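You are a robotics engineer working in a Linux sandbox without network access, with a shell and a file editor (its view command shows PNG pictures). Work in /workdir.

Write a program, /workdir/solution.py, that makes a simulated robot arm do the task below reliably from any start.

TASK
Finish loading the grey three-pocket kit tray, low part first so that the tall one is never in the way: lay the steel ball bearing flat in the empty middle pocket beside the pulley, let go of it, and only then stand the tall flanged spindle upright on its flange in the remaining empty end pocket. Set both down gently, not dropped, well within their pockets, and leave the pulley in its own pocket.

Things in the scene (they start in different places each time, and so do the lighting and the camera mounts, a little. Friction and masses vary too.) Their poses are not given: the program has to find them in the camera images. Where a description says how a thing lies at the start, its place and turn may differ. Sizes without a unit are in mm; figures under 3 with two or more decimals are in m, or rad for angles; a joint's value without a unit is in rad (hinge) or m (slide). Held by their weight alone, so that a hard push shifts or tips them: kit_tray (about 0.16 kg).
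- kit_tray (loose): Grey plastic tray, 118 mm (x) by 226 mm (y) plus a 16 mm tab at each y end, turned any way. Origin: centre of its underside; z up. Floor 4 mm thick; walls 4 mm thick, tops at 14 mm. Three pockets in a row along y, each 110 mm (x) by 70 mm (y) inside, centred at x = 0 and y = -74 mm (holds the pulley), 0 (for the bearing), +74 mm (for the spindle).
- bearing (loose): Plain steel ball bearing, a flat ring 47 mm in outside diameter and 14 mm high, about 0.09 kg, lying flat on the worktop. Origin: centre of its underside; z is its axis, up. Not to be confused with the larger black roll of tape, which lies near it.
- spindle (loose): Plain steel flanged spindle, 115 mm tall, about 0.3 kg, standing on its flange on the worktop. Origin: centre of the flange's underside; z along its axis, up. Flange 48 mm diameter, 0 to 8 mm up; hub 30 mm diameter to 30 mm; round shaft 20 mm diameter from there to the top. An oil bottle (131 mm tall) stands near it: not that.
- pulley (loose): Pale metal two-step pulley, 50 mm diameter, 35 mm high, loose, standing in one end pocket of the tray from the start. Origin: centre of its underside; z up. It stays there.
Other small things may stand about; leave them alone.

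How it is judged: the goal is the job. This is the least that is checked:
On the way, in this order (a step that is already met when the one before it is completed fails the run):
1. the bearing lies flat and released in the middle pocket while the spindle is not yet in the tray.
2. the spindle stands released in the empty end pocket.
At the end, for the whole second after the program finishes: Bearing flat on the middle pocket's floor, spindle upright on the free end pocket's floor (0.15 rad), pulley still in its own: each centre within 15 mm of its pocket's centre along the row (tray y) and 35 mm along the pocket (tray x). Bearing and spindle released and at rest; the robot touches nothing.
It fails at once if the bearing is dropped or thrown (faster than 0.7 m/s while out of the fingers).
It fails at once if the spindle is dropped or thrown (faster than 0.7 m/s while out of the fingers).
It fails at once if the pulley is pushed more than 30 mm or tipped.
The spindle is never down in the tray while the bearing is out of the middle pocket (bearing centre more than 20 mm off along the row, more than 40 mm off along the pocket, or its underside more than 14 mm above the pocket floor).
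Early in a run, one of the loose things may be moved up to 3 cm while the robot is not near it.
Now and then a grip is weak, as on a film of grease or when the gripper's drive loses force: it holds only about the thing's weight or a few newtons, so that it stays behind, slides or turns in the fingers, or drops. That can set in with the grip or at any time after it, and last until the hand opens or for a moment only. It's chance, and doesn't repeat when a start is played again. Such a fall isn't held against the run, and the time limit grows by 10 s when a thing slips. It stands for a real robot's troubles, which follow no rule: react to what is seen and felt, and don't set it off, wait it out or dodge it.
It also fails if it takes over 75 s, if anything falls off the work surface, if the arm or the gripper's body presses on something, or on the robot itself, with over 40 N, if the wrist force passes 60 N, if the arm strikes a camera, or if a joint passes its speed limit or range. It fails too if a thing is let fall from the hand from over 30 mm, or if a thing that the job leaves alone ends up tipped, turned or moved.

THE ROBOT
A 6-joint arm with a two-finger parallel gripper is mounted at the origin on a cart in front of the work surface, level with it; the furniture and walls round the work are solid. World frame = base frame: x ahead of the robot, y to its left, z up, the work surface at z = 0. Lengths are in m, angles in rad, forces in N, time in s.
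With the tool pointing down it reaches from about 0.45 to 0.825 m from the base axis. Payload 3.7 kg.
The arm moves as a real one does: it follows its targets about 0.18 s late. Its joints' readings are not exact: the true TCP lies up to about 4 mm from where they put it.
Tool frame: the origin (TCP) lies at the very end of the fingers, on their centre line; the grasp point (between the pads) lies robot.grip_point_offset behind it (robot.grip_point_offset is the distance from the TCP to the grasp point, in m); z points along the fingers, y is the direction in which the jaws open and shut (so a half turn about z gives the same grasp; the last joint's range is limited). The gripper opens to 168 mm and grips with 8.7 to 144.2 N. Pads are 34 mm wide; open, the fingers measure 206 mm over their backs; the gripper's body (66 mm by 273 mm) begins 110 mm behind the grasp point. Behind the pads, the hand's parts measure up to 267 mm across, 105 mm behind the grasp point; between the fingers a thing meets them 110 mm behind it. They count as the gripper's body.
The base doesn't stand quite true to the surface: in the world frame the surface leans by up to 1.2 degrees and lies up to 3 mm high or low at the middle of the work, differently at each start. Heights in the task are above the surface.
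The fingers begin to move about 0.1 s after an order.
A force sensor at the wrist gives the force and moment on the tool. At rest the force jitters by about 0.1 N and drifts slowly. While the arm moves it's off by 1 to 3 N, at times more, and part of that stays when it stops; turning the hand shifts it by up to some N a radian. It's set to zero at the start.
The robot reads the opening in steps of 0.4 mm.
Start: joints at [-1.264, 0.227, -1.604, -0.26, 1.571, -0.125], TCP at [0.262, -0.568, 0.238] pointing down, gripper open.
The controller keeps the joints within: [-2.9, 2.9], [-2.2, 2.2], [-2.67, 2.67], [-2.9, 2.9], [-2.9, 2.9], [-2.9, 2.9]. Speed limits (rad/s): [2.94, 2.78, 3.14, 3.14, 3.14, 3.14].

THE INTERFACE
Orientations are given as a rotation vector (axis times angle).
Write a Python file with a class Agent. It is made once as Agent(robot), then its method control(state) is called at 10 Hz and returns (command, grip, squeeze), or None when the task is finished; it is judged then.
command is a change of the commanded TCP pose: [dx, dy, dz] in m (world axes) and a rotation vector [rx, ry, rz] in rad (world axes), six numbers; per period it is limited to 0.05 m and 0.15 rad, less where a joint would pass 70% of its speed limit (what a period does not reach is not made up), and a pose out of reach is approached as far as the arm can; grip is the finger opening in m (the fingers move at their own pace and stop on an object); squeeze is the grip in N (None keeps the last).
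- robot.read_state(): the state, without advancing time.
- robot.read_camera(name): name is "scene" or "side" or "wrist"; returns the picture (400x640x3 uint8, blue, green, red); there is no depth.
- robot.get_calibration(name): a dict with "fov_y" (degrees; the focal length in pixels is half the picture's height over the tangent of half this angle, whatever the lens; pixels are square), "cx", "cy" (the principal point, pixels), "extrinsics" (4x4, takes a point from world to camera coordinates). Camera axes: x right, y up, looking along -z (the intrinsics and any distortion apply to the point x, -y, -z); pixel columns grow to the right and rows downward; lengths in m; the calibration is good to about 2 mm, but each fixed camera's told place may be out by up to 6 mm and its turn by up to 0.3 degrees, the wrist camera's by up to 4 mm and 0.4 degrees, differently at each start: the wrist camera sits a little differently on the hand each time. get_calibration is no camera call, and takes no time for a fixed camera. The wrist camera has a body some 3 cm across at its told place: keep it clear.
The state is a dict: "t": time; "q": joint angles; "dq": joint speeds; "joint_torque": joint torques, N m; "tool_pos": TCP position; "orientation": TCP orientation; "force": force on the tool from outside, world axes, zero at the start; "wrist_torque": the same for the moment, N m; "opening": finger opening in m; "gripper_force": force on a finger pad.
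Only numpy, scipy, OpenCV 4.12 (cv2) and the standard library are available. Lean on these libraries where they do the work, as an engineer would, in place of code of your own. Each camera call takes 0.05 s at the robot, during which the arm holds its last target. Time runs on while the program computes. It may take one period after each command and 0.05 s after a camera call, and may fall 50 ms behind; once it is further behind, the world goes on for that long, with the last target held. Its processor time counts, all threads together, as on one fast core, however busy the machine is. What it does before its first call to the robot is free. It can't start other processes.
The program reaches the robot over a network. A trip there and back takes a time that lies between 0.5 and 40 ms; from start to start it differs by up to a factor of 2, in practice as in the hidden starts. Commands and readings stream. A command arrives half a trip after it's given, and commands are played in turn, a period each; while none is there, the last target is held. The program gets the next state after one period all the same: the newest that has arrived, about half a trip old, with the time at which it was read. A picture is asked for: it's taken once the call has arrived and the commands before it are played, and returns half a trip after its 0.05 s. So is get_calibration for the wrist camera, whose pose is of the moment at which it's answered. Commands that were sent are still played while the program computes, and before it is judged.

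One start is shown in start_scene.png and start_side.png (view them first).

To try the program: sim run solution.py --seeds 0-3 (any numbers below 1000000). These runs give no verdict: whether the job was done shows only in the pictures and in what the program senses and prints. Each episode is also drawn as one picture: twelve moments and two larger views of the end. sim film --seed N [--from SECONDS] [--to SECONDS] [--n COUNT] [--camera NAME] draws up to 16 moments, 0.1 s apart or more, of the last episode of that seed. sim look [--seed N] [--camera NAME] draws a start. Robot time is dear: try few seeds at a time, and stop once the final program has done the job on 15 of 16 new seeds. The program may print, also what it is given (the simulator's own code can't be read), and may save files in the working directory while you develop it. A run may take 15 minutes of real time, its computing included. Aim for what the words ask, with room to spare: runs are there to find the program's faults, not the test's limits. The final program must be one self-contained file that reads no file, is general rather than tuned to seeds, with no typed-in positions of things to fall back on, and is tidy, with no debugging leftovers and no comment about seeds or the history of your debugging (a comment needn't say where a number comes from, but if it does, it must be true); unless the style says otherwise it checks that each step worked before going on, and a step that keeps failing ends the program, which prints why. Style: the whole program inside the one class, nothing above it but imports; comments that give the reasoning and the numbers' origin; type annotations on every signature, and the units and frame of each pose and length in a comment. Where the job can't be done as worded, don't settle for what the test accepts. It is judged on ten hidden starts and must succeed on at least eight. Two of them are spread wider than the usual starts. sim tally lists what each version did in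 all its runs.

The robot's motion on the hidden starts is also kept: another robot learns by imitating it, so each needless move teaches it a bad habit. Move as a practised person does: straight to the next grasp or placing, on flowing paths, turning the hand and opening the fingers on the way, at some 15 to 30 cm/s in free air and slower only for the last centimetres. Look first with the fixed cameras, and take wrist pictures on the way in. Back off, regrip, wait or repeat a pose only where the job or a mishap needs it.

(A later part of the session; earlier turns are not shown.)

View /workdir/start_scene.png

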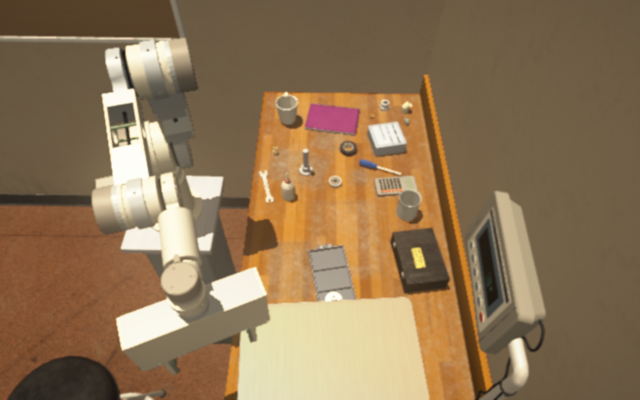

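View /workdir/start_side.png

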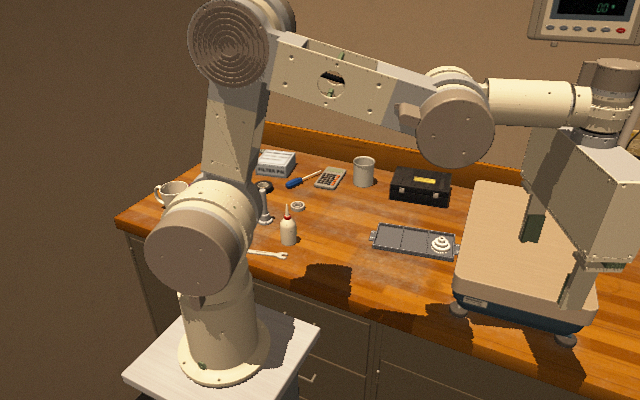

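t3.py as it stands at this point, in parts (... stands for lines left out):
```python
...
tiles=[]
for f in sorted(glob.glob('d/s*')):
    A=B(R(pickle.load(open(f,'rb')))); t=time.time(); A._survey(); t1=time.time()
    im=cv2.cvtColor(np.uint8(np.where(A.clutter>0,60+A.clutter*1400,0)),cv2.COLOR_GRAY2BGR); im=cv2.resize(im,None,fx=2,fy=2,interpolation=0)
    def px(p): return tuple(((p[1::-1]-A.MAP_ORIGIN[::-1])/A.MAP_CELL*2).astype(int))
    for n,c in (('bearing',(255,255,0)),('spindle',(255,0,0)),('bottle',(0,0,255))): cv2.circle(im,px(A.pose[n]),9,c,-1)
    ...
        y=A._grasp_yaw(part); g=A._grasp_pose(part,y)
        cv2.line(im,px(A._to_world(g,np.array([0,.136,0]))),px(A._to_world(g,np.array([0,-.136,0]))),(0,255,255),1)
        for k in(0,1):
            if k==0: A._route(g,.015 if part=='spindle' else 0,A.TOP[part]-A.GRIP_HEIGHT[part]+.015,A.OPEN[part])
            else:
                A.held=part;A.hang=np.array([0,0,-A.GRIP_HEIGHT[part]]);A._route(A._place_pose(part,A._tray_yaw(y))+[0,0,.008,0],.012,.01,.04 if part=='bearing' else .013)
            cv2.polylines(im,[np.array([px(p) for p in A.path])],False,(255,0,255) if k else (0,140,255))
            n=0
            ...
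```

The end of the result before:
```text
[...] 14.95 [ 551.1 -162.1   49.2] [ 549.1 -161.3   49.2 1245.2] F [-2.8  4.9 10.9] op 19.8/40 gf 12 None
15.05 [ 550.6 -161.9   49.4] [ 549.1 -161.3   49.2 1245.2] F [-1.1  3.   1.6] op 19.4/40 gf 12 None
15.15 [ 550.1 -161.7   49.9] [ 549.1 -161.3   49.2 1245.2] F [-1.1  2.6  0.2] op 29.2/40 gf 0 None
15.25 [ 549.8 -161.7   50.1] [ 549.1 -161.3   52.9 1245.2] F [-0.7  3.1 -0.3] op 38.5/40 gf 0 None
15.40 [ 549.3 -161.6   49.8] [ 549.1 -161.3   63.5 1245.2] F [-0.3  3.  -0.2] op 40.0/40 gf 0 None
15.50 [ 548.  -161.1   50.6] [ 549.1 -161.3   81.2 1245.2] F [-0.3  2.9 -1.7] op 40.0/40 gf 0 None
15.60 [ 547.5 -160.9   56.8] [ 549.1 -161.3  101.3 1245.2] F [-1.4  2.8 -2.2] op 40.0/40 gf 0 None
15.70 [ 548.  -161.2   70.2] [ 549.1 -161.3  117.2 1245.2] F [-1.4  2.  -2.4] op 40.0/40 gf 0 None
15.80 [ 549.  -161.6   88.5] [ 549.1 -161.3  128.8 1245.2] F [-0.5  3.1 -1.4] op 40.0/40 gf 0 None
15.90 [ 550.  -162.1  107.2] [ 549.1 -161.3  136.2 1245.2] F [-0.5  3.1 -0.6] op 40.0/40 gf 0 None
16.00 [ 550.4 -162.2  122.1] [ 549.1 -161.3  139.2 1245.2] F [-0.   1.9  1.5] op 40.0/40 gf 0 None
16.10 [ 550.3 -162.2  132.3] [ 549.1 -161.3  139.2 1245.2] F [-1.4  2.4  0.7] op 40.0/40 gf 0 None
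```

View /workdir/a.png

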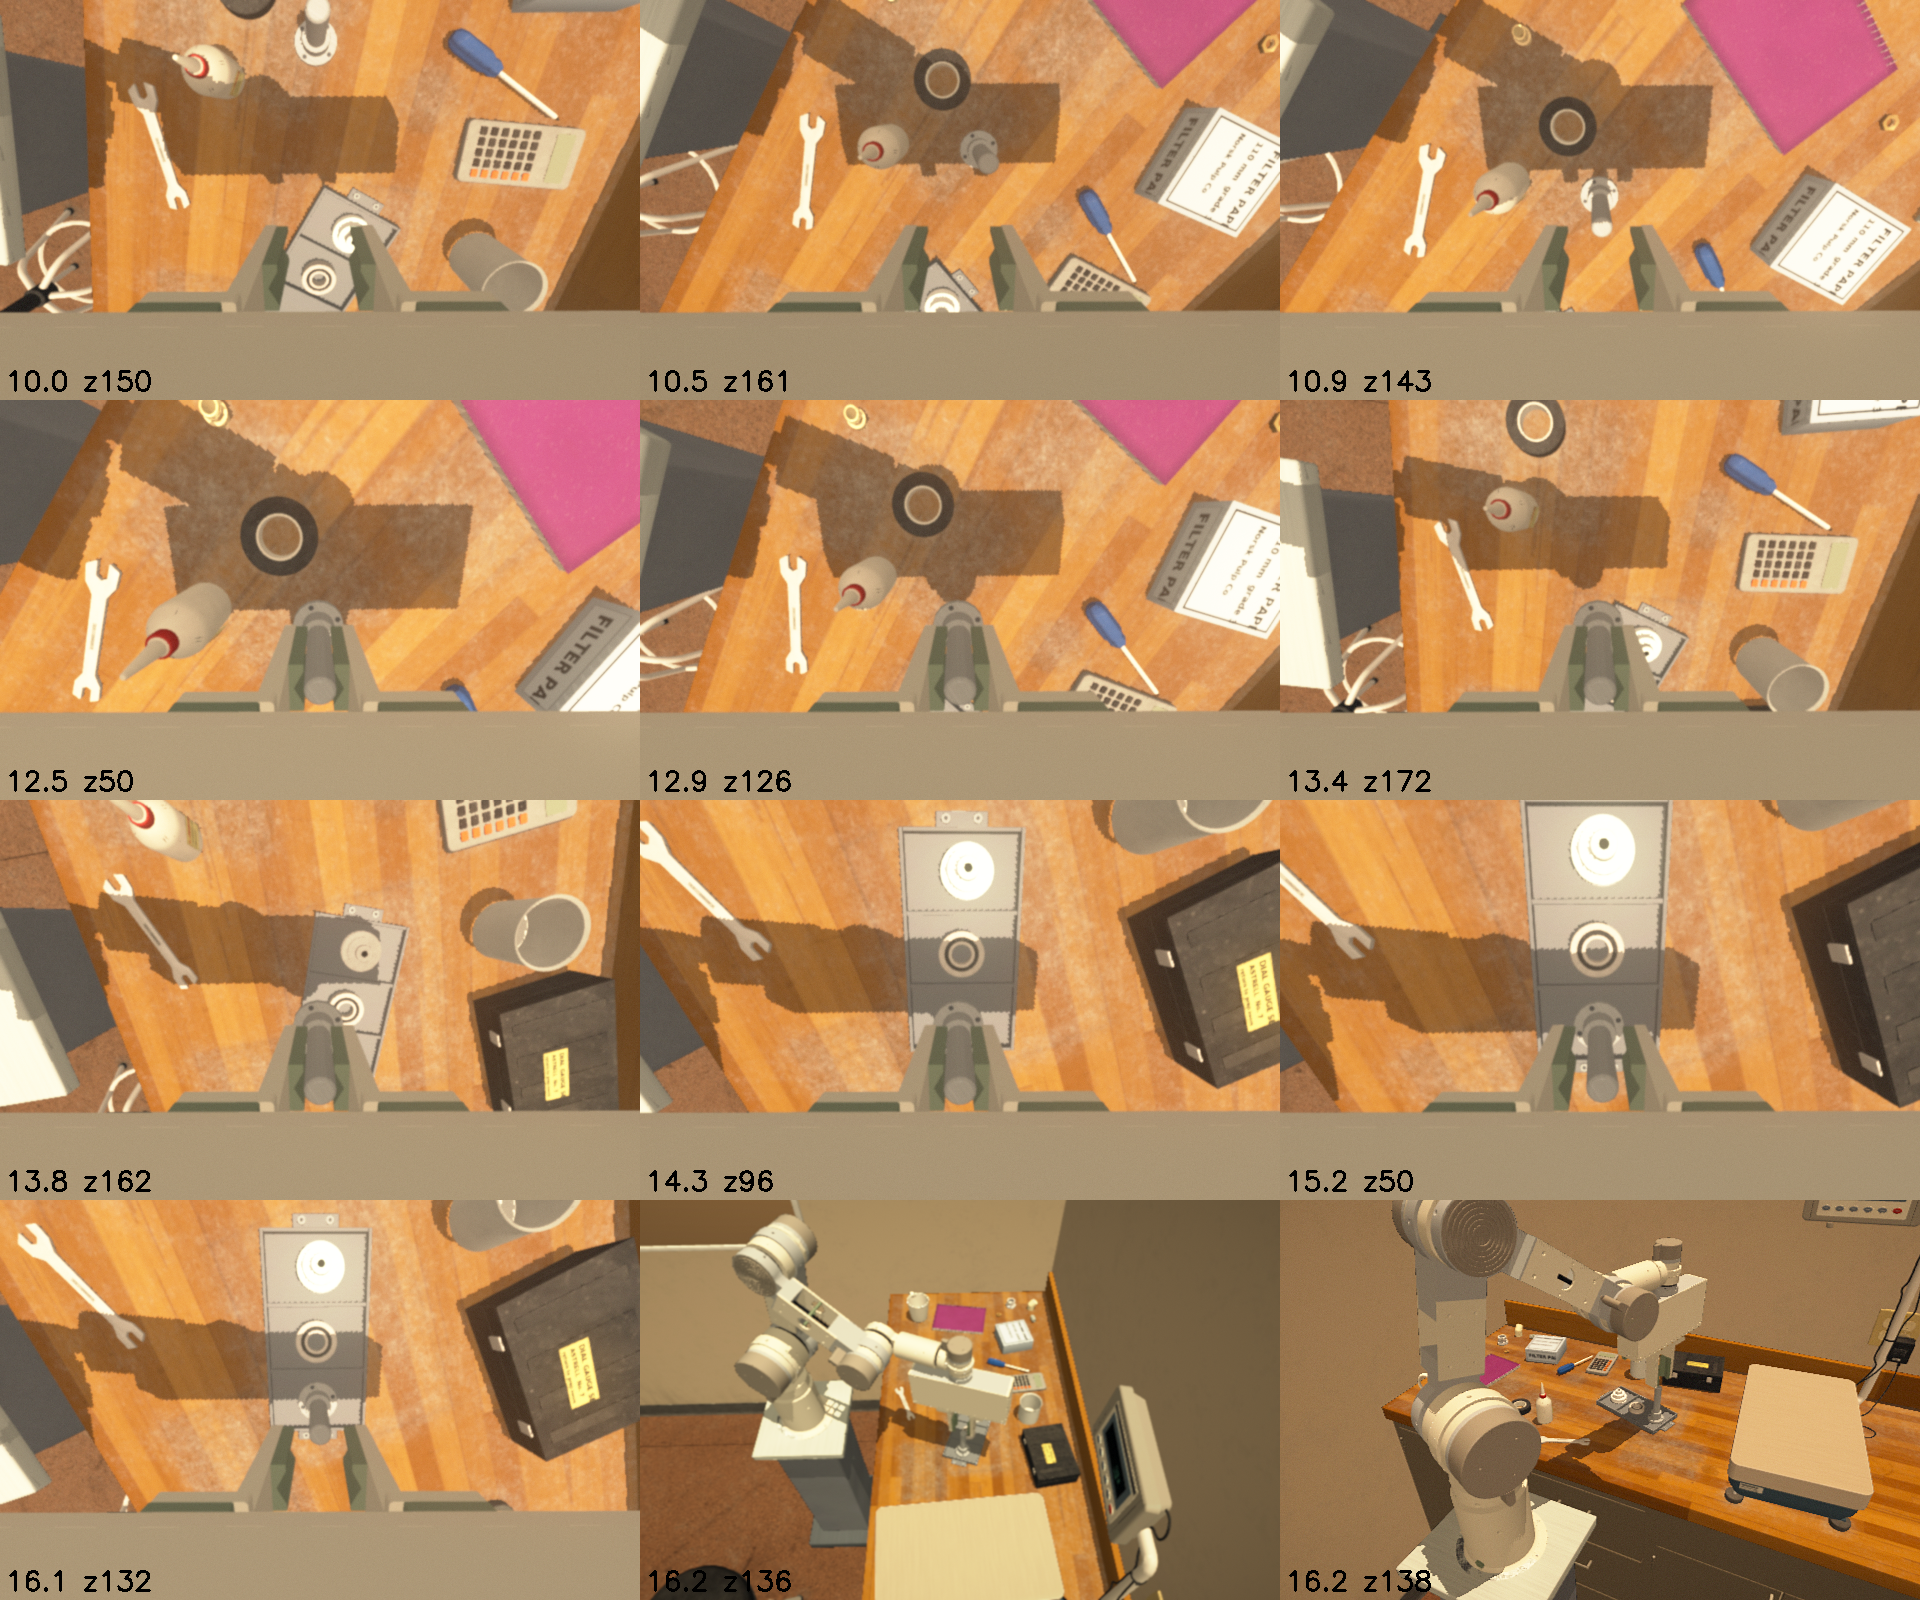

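```bash
cd /workdir; python3 - <<'E'
s=open('solution.py').read()
def sub(a,b,new):
    global s
    i=s.index(a); j=s.index(b,i); s=s[:i]+new+s[j:]
s=s.replace("from scipy.interpolate import BPoly\nfrom scipy.optimize import least_squares","from scipy.interpolate import BSpline\nfrom scipy.ndimage import map_coordinates\nfrom scipy.optimize import least_squares, minimize")
s=s.replace('"bearing": 0.068, "spindle": 0.050','"bearing": 0.068, "spindle": 0.056').replace('"bearing": 0.0025, "spindle"','"bearing": 0.0015, "spindle"').replace('(0.006, 0.023)','(0.015, 0.023)').replace("(0.036, 0.050)","(0.042, 0.050)")
s=s.replace("    LAYERS = np.arange(0.0, 0.161, 0.005)\n","    LAYER = 0.01\n")
s=s.replace('''"bottle": [self._drum(0.02, 0, 0.075)],''','''"bottle": [self._drum(0.02, 0, 0.075)],
            "shaft end": [self._drum(0.024, 0, 0.008), self._drum(0.01, 0.1, 0.115)],''')
s=s.replace("        self.pose = {}\n","        self.pose = {}\n        self.surface = 0.0\n")
sub("    def _job(","    def _await_fingers",'''    def _job(self) -> Steps:
        try:
            self._survey()
            self._align_wrist_camera()
            for part in ("bearing", "spindle"):
                yield from self._load(part)
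        except self.Mishap as why:
            print("Stopped:", why)

    def _load(self, part: str) -> Steps:
        for attempt in range(5):
            try:
                if attempt:
                    yield from self._find_again(part)
                    if self._in_pocket(part):
                        return
                yield from self._pick(part)
                yield from self._place(part)
                yield from self._verify(part)
                return
            except self.Mishap as why:
                print(f"{self.state['t']:.1f} s: {why}")
                yield from self._back_off(part)
        raise self.Mishap(f"five tries did not get the {part} into its pocket")

    def _pick(self, part: str) -> Steps:
        opening = self.OPEN[part]
        descent = self.TOP[part] - self.GRIP_HEIGHT[part] + 0.025
        lift = 0.015 if self.target[2] < 0.1 else 0.0
        yaw = self._grasp_yaw(part)
        self._route(self._grasp_pose(part, yaw), lift, descent, opening)
        planned = {name: pose.copy() for name, pose in self.pose.items()}
        fixed, tick, waited = False, 0, 0
        while self.left > 0:
            self._guard()
            if self._hand()[2] > 0.04:
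                self.grip = opening
            tick += 1
            hovering = not fixed and self.left < descent + 0.03
            waited += hovering
            if waited > 12:
                raise self.Mishap(f"the {part} is not where it was seen")
            moved = max(np.hypot(*(self.pose[name] - planned[name])[:2]) for name in planned)
            if moved > 0.016 and self.left > 0.12:
                planned = {name: pose.copy() for name, pose in self.pose.items()}
                yaw = self._grasp_yaw(part)
                self._route(self._grasp_pose(part, yaw), 0.0, descent, opening)
            elif tick >= (2 if hovering else 4) and not fixed and self.left < 0.65:
                tick = 0
                view = self._wrist_view()
                found = [name for name in dict.fromkeys(("tray", part, "spindle")) if self._track(view, name)]
                fixed = part in found and np.linalg.norm(view.hand[:3] - self.pose[part][:3] - [0, 0, self.TOP[part]]) < 0.10
                goal = self._grasp_pose(part, yaw)
                if self.left <= 0.12 and np.hypot(*(goal - self.path[-1])[:2]) > 0.008:
                    yaw = self._grasp_yaw(part)
                    self._route(self._grasp_pose(part, yaw), 0.0, descent, opening)
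                else:
                    self._bend(goal)
            yield self._advance(0.0 if fixed else descent)
        yield self._order(self.target)
        self._guard()
        self.grip, self.squeeze = 0.0, self.SQUEEZE
        yield from self._await_fingers()
        if not self._gripped(part):
            raise self.Mishap(f"the fingers missed the {part}")
        self.held = part
        self.hang = self._to_local(self._hand(), self.pose[part][:3]) * [1, 0, 1]
        self.first_hang = self.hang.copy()

    def _place(self, part: str) -> Steps:
        yaw = self._tray_yaw(self.target[3])
        self._route(self._place_pose(part, yaw), 0.010, 0.018, self.state["opening"])
        tick = 0
        while self.left > 0:
            self._guard()
            tick += 1
            if not self._gripped(part):
                raise self.Mishap(f"the {part} slipped out")
            if tick % 4 == 0 and self.left > 0.005:
                view = self._wrist_view()
                self._check_hold(view, part)
                self._track(view, "tray")
                self._bend(self._place_pose(part, yaw))
            if self.left < 0.01:
                self.squeeze = 12.0
            yield self._advance()
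        yield from self._touch_down(0.012)
        yield from self._release(part)

    def _release(self, part: str) -> Steps:
        self.grip = self.RELEASE[part]
        self.held = None
        self.pose[part] = np.append(self._to_world(self._hand(), self.hang), 0.0)
        yield from self._await_fingers()

    def _verify(self, part: str) -> Steps:
        if part == "spindle":
            yield from self._rise(self.pose[part][2] + self.TOP[part] + 0.025)
        view = self._wrist_view()
        self._track(view, "tray")
        if not (self._track(view, part) and self._in_pocket(part)):
            raise self.Mishap(f"the {part} is not seen sitting in its pocket")

    def _in_pocket(self, part: str) -> bool:
        offset = self._to_local(self.pose["tray"], self.pose[part][:3]) - [0, self.POCKET[part], self.FLOOR]
        print("pocket offset", part, offset * 1000)
        return bool(np.all(np.abs(offset) < [0.028, 0.011, 0.008]))

    def _back_off(self, part: str) -> Steps:
        yield self._order(self._hand() + [0, 0, 0.002, 0])
        self.pose[part] = np.r_[self._hand()[:2], self.surface, 0.0]
        self.held, self.grip = None, self.OPEN[part]
        yield from self._await_fingers()
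        yield from self._rise(0.17)

    def _find_again(self, part: str) -> Steps:
        yield self._order(self.target)
        view = self._wrist_view()
        if not self._track(view, part, 0.15):
            raise self.Mishap(f"the {part} is lost")

    def _guard(self) -> None:
        if np.linalg.norm(self.state["force"]) > 22:
            raise self.Mishap("the hand met something")

    def _check_hold(self, view: SimpleNamespace, part: str) -> None:
        pose = np.append(self._to_world(view.hand, self.hang), 0)
        if part == "bearing":
            pose, match = self._fit([view], "seal", pose, 0.01, 0.005)
            if match > 0.6:
                self.hang = self._to_local(view.hand, pose[:3])
        else:
            slides = np.arange(0.003, -0.07, -0.001)
            scores = self._scores([view], "shaft end", pose, np.outer(slides, [0, 0, 1]), 0.0015, "colour")
            match = (slides[scores.argmax()] * 1000, scores.max(), scores[:7].max(), scores[12:].max())
        print("%.1f hang" % self.state["t"], self.hang * 1000, np.array(match) * 100)

    def _touch_down(self, depth: float) -> Steps:
        loads = [self.state["force"][2]]
        for _ in range(round(depth / 0.0006)):
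            yield self._order(self.target - [0, 0, 0.0006, 0])
            if self.state["force"][2] - np.median(loads) > 3.0:
                print("touch", (self._to_world(self._hand(), self.hang) - self._pocket(self.POCKET[self.held])) * 1000, self.state["force"], len(loads))
                yield self._order(np.r_[self.target[:2], self._hand()[2], self.target[3]])
                return
            loads.append(self.state["force"][2])
        raise self.Mishap("no floor was felt")

''')
s=s.replace("np.linspace(self.target, self.target + [0, 0, height, 0], 30)","np.linspace(self.target, np.r_[self.target[:2], max(height, self.target[2] + 0.001), self.target[3]], 30)")
s=s.replace("np.append(self._pocket(self.POCKET[part]), yaw), -self.hang), yaw)","np.append(self._pocket(self.POCKET[part]), yaw), [0, 0, 0.002] - self.hang), yaw)")
s=s.replace('''        self._map_obstacles(part)
        return float(yaws[(turning + 8 * self._crowding(poses, self.OPEN[part], 0.035)).argmin()])''','''        return float(yaws[(turning + 8 * self._crowding(poses, self.OPEN[part], self._obstacles(part, 0.0))).argmin()])''')
sub("    def _route(","    # ------------------------------------------------------------------ finding",'''    def _route(self, goal: np.ndarray, lift: float, descent: float, opening: float) -> None:
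        def paths(shapes: np.ndarray) -> np.ndarray:
            corners = np.empty((len(shapes), 7, 3))
            corners[:, 0], corners[:, 1] = start, start + shapes[:, :1] * lead
            corners[:, 2:5] = shapes[:, 2:].reshape(-1, 3, 3)
            corners[:, 5], corners[:, 6] = end + shapes[:, 1:2] * up, end
            return np.dstack([basis @ corners, np.broadcast_to(yaws, (len(shapes), len(yaws)))])

        def costs(shapes: np.ndarray) -> np.ndarray:
            poses = paths(shapes)
            length, limit = self._pace(poses)
            radius = np.hypot(poses[..., 0], poses[..., 1])
            stretch = np.maximum(nearest - radius, radius - farthest).clip(0) / self.MARGIN
            low = (1 - (poses[..., 2] + (self.hang[2] if self.held else 0) - self.surface) / self.MARGIN).clip(0)
            risk = 100 * (self._crowding(poses, opening, obstacles) + stretch**2 + low**2) + (20 * poses[..., 2] if self.held else 0)
            return (length * (1 / limit + (risk[:, 1:] + risk[:, :-1]) / 2)).sum(1)

        def cost_and_slope(centimetres: np.ndarray) -> tuple[float, np.ndarray]:
            values = costs((centimetres + 0.02 * np.eye(12, 11, -1)) / 100)
            return values[0], (values[1:] - values[0]) / 0.02

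        up = np.array([0.0, 0.0, 1.0])
        start, end = self.target[:3] + lift * up, goal[:3] + descent * up
        chord = (end - start) * [1, 1, 0]
        pace = np.linalg.norm(self.velocity)
        lead = up if lift else self.velocity / pace if pace > 0.05 else (end - start) / (np.linalg.norm(end - start) + 1e-9)
        nearest, farthest = min(0.45, np.hypot(*start[:2]), np.hypot(*end[:2])), max(0.80, np.hypot(*start[:2]), np.hypot(*end[:2]))
        obstacles = self._obstacles(self.held, 0.02)
        t = np.linspace(0, 1, 45)
        basis = BSpline.design_matrix(t, np.r_[0, 0, 0, 0, np.linspace(0, 1, 4), 1, 1, 1, 1], 4).toarray()
        share = np.minimum(t / 0.9, 1.0)
        yaws = self.target[3] + (goal[3] - self.target[3]) * share**2 * (3 - 2 * share)
        ease = np.clip(0.15 * np.linalg.norm(chord), 0.004, 0.03)
        shapes = []
        for rise, side, inset in product((0.0, 0.03, 0.06, 0.10, 0.15), (0, -0.15, 0.15, -0.35, 0.35), (0.05, 0.2)):
            along = np.array([[inset], [0.5], [1 - inset]])
            via = start + along * (end - start) + np.outer([0.7, 1.2, 0.7], side * np.cross(up, chord)) + (rise + ease) * up
            shapes.append(np.r_[ease + rise / 2, ease + rise / 2, via.ravel()])
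        first = shapes[costs(np.array(shapes)).argmin()]
        bounds = [(100 * ease / 2, 20)] * 2 + [(None, None)] * 9
        best = minimize(cost_and_slope, 100 * first, jac=True, bounds=bounds, method="L-BFGS-B", options={"maxfun": 25}).x
        curve = paths(best[None] / 100)[0]
        head = np.linspace(self.target, curve[0], 5)[:-1] if lift else np.empty((0, 4))
        self._follow(np.vstack([head, curve, np.linspace(curve[-1], goal, 15)[1:]]))

    # ------------------------------------------------------------------ obstacles
    def _map_clutter(self, views: list[SimpleNamespace]) -> None:
        cells = np.indices(self.MAP_SHAPE).transpose(1, 2, 0) * self.MAP_CELL + self.MAP_ORIGIN
        masks = []
        for view in views:
            bench = self._sample(view.colour, self._project(view, np.insert(self._grid(0.02), 2, 0, axis=1)))
            floor = self._sample(view.colour, self._project(view, self._to_world(self.pose["tray"], self._drum(0.04, 0.004, 0.014))))
            wood, grey = np.nanpercentile(bench[:, :2] / bench[:, 2:], 25, axis=0), np.nanmedian(floor[:, :2] / floor[:, 2:], axis=0)
            foreign = (view.colour[..., :2] / view.colour[..., 2:] > wood + 0.65 * (grey - wood)).any(2)
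            masks.append(foreign.astype(np.float32))
        for name, pose in self.pose.items():
            for solid in self.solids[name] + ([self._drum(0.012, 0.075, 0.131)] if name == "bottle" else []):
                hull = cv2.convexHull(self._project(views[0], self._to_world(pose, solid)).round().astype(np.int32))
                cv2.fillConvexPoly(masks[0], hull, 0)
                cv2.polylines(masks[0], [hull], True, 0, 4)
        masks = [cv2.morphologyEx(masks[0], cv2.MORPH_OPEN, np.ones((2, 2))), cv2.dilate(masks[1], np.ones((9, 9)))]
        standing = np.ones(self.MAP_SHAPE, bool)
        self.clutter = np.full((18, *self.MAP_SHAPE), 0.1, np.float32)
        self.hmap = np.zeros(self.MAP_SHAPE)
        for layer in range(1, 14):
            for view, mask in zip(views, masks):
                standing &= ~(self._sample(mask, self._project(view, np.insert(cells, 2, (layer - 0.5) * self.LAYER, axis=2))) < 0.5)
            self.hmap[standing] = layer * self.LAYER
            beside = (cv2.distanceTransform(np.uint8(~standing), cv2.DIST_L2, 5).clip(0, 100) * self.MAP_CELL - 0.012).clip(0)
            for level in range(0 if layer == 1 else layer, layer + 4):
                np.minimum(self.clutter[level], np.hypot(beside, np.float32(max(level - layer, 0) * self.LAYER)), out=self.clutter[level])

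    def _obstacles(self, without: str | None, doubt: float) -> np.ndarray:
        posts = {"bottle": ((0.02, 0.09), (0.01, 0.131)), "bearing": ((0.0235, 0.014),),
                 "spindle": ((0.024 + doubt, 0.03), (0.01 + doubt, 0.115))}
        rows = [[*self.pose[name][:2], *self.pose[name][:2], radius, self.pose[name][2] + top]
                for name in posts if name != without for radius, top in posts[name]]
        pulley = self._pocket(-self.PITCH)
        rows.append([*pulley[:2], *pulley[:2], 0.033, pulley[2] + 0.035])
        walls = [((x, -0.111), (x, 0.111)) for x in (-0.057, 0.057)] + [((-0.057, y), (0.057, y)) for y in (-0.111, -0.037, 0.037, 0.111)]
        for wall in walls:
            a, b = self._to_world(self.pose["tray"], np.insert(wall, 2, 0.014, axis=1))
            rows.append([*a[:2], *b[:2], 0.002, a[2]])
        return np.array(rows)

    def _crowding(self, poses: np.ndarray, opening: float, obstacles: np.ndarray) -> np.ndarray:
        def centres(offsets: list[tuple[float, float]]) -> np.ndarray:
            return (poses[..., 0] + 1j * poses[..., 1])[..., None] + np.exp(1j * poses[..., 3:]) * (np.array(offsets) @ [1, 1j])

        def penalty(gaps: np.ndarray) -> np.ndarray:
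            return (1 - gaps / self.MARGIN).clip(0) ** 2

        def near_known(discs: np.ndarray, radius: float, bottom: np.ndarray, rows: np.ndarray) -> np.ndarray:
            a = rows[:, 0] + 1j * rows[:, 1]
            line = rows[:, 2] + 1j * rows[:, 3] - a + 1e-6
            along = (discs[..., None] - a) / line
            beside = np.abs(along - along.real.clip(0, 1)) * np.abs(line) - rows[:, 4] - radius
            above = (bottom[..., None] - rows[:, 5])[..., None, :]
            return penalty(np.hypot(beside.clip(0), above.clip(0)) + np.maximum(beside, above).clip(None, 0)).max(-1).sum(-1)

        def near_clutter(discs: np.ndarray, bottom: np.ndarray) -> np.ndarray:
            index = np.broadcast_arrays((bottom[..., None] - self.surface) / self.LAYER,
                                        (discs.real - self.MAP_ORIGIN[0]) / self.MAP_CELL, (discs.imag - self.MAP_ORIGIN[1]) / self.MAP_CELL)
            return penalty(map_coordinates(self.clutter, index, order=1, mode="nearest")).mean(-1)

        z = poses[..., 2]
        fingers = centres([(x, side * (opening / 2 + 0.01)) for x in (-0.008, 0.008) for side in (-1, 1)])
        body = centres([(0.0, y) for y in np.linspace(-0.105, 0.105, 7)])
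        cost = near_known(fingers, 0.012, z, obstacles) + 3 * near_clutter(fingers, z)
        cost += near_known(body, 0.038, z + 0.116, obstacles[obstacles[:, 5] > 0.1])
        if self.held:
            cost += 2 * near_known(centres([(0.0, 0.0)]), 0.024, z + self.hang[2], obstacles)
            cost += 3 * near_clutter(centres([(-0.012, 0.0), (0.012, 0.0), (0.0, -0.012), (0.0, 0.012)]), z + self.hang[2])
        return cost

''')
s=s.replace("    LAYER = 0.01\n","    LAYER = 0.01\n    MARGIN = 0.028\n")
s=s.replace("return length, np.minimum(self.SPEED, np.sqrt(self.ACCEL / (bend + 1e-6)))","return length, (self.SPEED**-4 + (bend / self.ACCEL) ** 2) ** -0.25")
sub("            pose, match = self._fit(views, name, np.r_[spots[spot]","        self.found = found",'''            fits = [self._fit([view], name, np.r_[spots[spot], 0, yaws[turn]], 0.0003, 1.5 * blur) for view in views]
            merits = [match + self._scores([view], name, pose, np.zeros((1, 2)), 0.004)[0]
                      + 0.5 * self._scores([view], name, pose, np.zeros((1, 2)), 0.005, "blue")[0]
                      for view, (pose, match) in zip(views, fits)]
            found.append((np.mean(merits), np.mean([pose for pose, _ in fits], axis=0)))
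            self.sub = fits
''')
sub("    def _track(","    # ------------------------------------------------------------------ outline",'''    def _track(self, view: SimpleNamespace, name: str, reach: float = 0.044) -> bool:
        model, channel = "seal" if name == "bearing" else name, "grey"
        pose = self.pose[name].copy()
        if name == "spindle":
            if self._over_tray(pose):
                pose[2], channel = self._pocket(0)[2], "colour"
            else:
                pose[2] = self.surface
        step = 0.002 if name == "bearing" else 0.003
        shifts = np.mgrid[-reach:reach:step, -reach:reach:step].reshape(2, -1).T
        scores = self._scores([view], model, pose, shifts, 0.003 if name == "bearing" else 0.004, channel)
        if scores.max() < 0.3:
            return False
        pose[:2] += shifts[(scores - 0.5 * np.hypot(*shifts.T)).argmax()]
        pose, match = self._fit([view], model, pose, 0.0003 if name == "spindle" else 0.01, 0.005, channel)
        self.last = (name, pose, match)
        if match < 0.6:
            return False
        self.pose[name] = pose
        if name == "bearing" and not self._over_tray(pose):
            self.surface = pose[2]
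        if name == "tray" and scores.max() > 0.75 and self.pulley_vote < 1.5 and not self._over_tray(self.pose["bearing"]):
            self._vote_pulley([view])
        return True

    def _over_tray(self, pose: np.ndarray) -> bool:
        return bool(np.all(np.abs(self._to_local(self.pose["tray"], pose[:3])[:2]) < [0.059, 0.113]))

''')
s=s.replace("                total += len(points)\n","                total += max(np.isfinite(profile).all(1).sum(), (0.55 if name == \"tray\" else 0.9) * len(points))\n")
open('solution.py','w').write(s)
t=open('t3.py').read()
t=t.replace("A.clutter>0,60+A.clutter*1400","A.hmap>0,60+A.hmap*1400").replace("+[0,0,.008,0],.012,.01,.04 if part=='bearing' else .013",",.01,.018,.045 if part=='bearing' else .019").replace("A.GRIP_HEIGHT[part]+.015","A.GRIP_HEIGHT[part]+.025")
open('t3.py','w').write(t)
E
python3 t3.py
```

View /workdir/a.png

```text
tray 2.11/1.39 spindle 2.35/1.62 bottle 1.74/1.27 bearing 2.50/1.81 [0.55 0.96] ['37@238', '20@71', '27@147', '21@114'] 0.84 0.42
tray 1.88/1.51 spindle 2.20/1.53 bottle 1.86/1.40 bearing 2.50/1.86 [0.53 0.93] ['37@237', '21@69', '22@148', '18@88'] 0.80 0.52
tray 2.14/1.20 spindle 2.48/1.56 bottle 2.14/1.30 bearing 2.50/1.60 [0.58 1.  ] ['42@237', '28@143', '25@147', '18@87'] 0.84 0.45
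tray 1.90/1.47 spindle 2.37/1.44 bottle 1.68/1.30 bearing 2.50/1.52 [0.35 0.99] ['41@237', '33@136', '31@146', '27@91'] 0.88 0.52
tray 2.04/1.45 spindle 2.29/1.56 bottle 2.14/1.23 bearing 2.50/1.81 [0.47 0.98] ['38@237', '25@70', '31@146', '28@112'] 0.83 0.44
tray 2.06/1.37 spindle 2.40/1.31 bottle 1.66/1.31 bearing 2.46/1.43 [0.62 1.  ] ['39@237', '23@48', '24@147', '17@87'] 0.80 0.50
tray 1.63/1.08 spindle 2.30/1.55 bottle 2.25/1.18 bearing 2.50/1.75 [0.62 0.56] ['42@237', '34@145', '31@147', '26@89'] 0.83 0.61
tray 1.88/1.42 spindle 2.42/1.48 bottle 2.23/1.37 bearing 2.50/1.67 [0.35 0.88] ['39@237', '29@49', '30@147', '25@113'] 0.84 0.49
tray 1.56/1.13 spindle 2.48/1.37 bottle 2.23/1.23 bearing 2.50/1.60 [0.41 0.95] ['38@237', '32@148', '29@146', '23@92'] 0.80 0.48
tray 1.92/1.45 spindle 2.48/1.57 bottle 1.94/1.35 bearing 2.41/1.80 [0.43 0.93] ['38@237', '30@75', '29@146', '23@92'] 0.82 0.41
tray 2.18/1.45 spindle 2.33/1.30 bottle 1.97/1.23 bearing 2.50/1.79 [0.91 0.53] ['37@237', '21@48', '33@147', '26@88'] 0.83 0.47
tray 2.08/1.12 spindle 2.21/1.29 bottle 2.13/1.44 bearing 2.50/1.79 [0.96 0.58] ['41@237', '25@57', '26@147', '18@87'] 0.84 0.37
tray 2.23/1.42 spindle 2.44/1.35 bottle 2.18/1.43 bearing 2.50/1.59 [0.87 0.6 ] ['37@237', '25@103', '26@147', '18@87'] 0.81 0.35
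tray 2.20/1.37 spindle 2.50/1.53 bottle 2.10/1.28 bearing 2.49/1.62 [0.53 1.  ] ['40@237', '26@46', '31@155', '25@87'] 0.78 0.44
tray 1.84/1.40 spindle 2.47/1.42 bottle 1.93/1.37 bearing 2.50/1.78 [0.6  0.97] ['41@237', '31@52', '27@148', '20@87'] 0.80 0.40
tray 2.13/1.17 spindle 2.47/1.41 bottle 1.91/1.27 bearing 2.50/1.73 [0.51 0.89] ['45@237', '29@147', '26@147', '20@115'] 0.82 0.45
tray 2.14/1.44 spindle 2.50/1.72 bottle 2.24/1.53 bearing 2.50/1.61 [0.57 1.  ] ['42@237', '29@66', '32@146', '25@87'] 0.83 0.44
tray 1.96/1.30 spindle 2.31/1.36 bottle 2.02/1.37 bearing 2.50/1.90 [0.56 1.  ] ['33@237', '19@50', '27@147', '18@89'] 0.81 0.45
tray 2.14/1.43 spindle 2.18/1.15 bottle 1.95/1.23 bearing 2.50/1.84 [0.58 0.82] ['34@237', '20@49', '32@147', '25@87'] 0.82 0.48
tray 2.14/1.34 spindle 2.32/1.35 bottle 2.13/1.61 bearing 2.50/1.80 [1.   0.53] ['35@237', '18@47', '29@149', '20@88'] 0.83 0.45
tray 2.20/1.30 spindle 2.50/1.44 bottle 1.91/1.32 bearing 2.50/1.55 [1.   0.55] ['41@237', '26@71', '27@147', '22@91'] 0.83 0.38
tray 1.71/1.30 spindle 2.41/1.71 bottle 1.96/1.20 bearing 2.50/1.76 [0.48 0.81] ['37@237', '30@50', '28@147', '23@92'] 0.79 0.53
tray 1.68/1.24 spindle 2.48/1.28 bottle 1.97/1.32 bearing 2.44/1.66 [0.48 0.99] ['38@237', '31@91', '30@146', '26@91'] 0.76 0.47
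tray 2.16/1.46 spindle 2.50/1.58 bottle 2.21/1.42 bearing 2.50/1.61 [0.56 0.79] ['36@237', '21@71', '23@148', '19@93'] 0.78 0.47
tray 2.00/1.38 spindle 2.12/1.48 bottle 2.07/1.39 bearing 2.50/1.55 [0.89 0.54] ['38@248', '25@66', '35@145', '31@105'] 0.80 0.61
tray 2.28/1.19 spindle 2.38/1.56 bottle 1.90/1.46 bearing 2.50/1.66 [1.   0.65] ['42@238', '23@56', '25@148', '17@87'] 0.88 0.64
tray 1.99/1.36 spindle 2.35/1.37 bottle 1.96/1.38 bearing 2.18/1.58 [0.63 0.85] ['41@237', '31@167', '30@145', '22@89'] 0.90 0.52
tray 2.31/1.56 spindle 2.47/1.63 bottle 2.16/1.47 bearing 2.50/1.57 [0.89 0.47] ['38@237', '22@51', '35@162', '30@93'] 0.80 0.54
```

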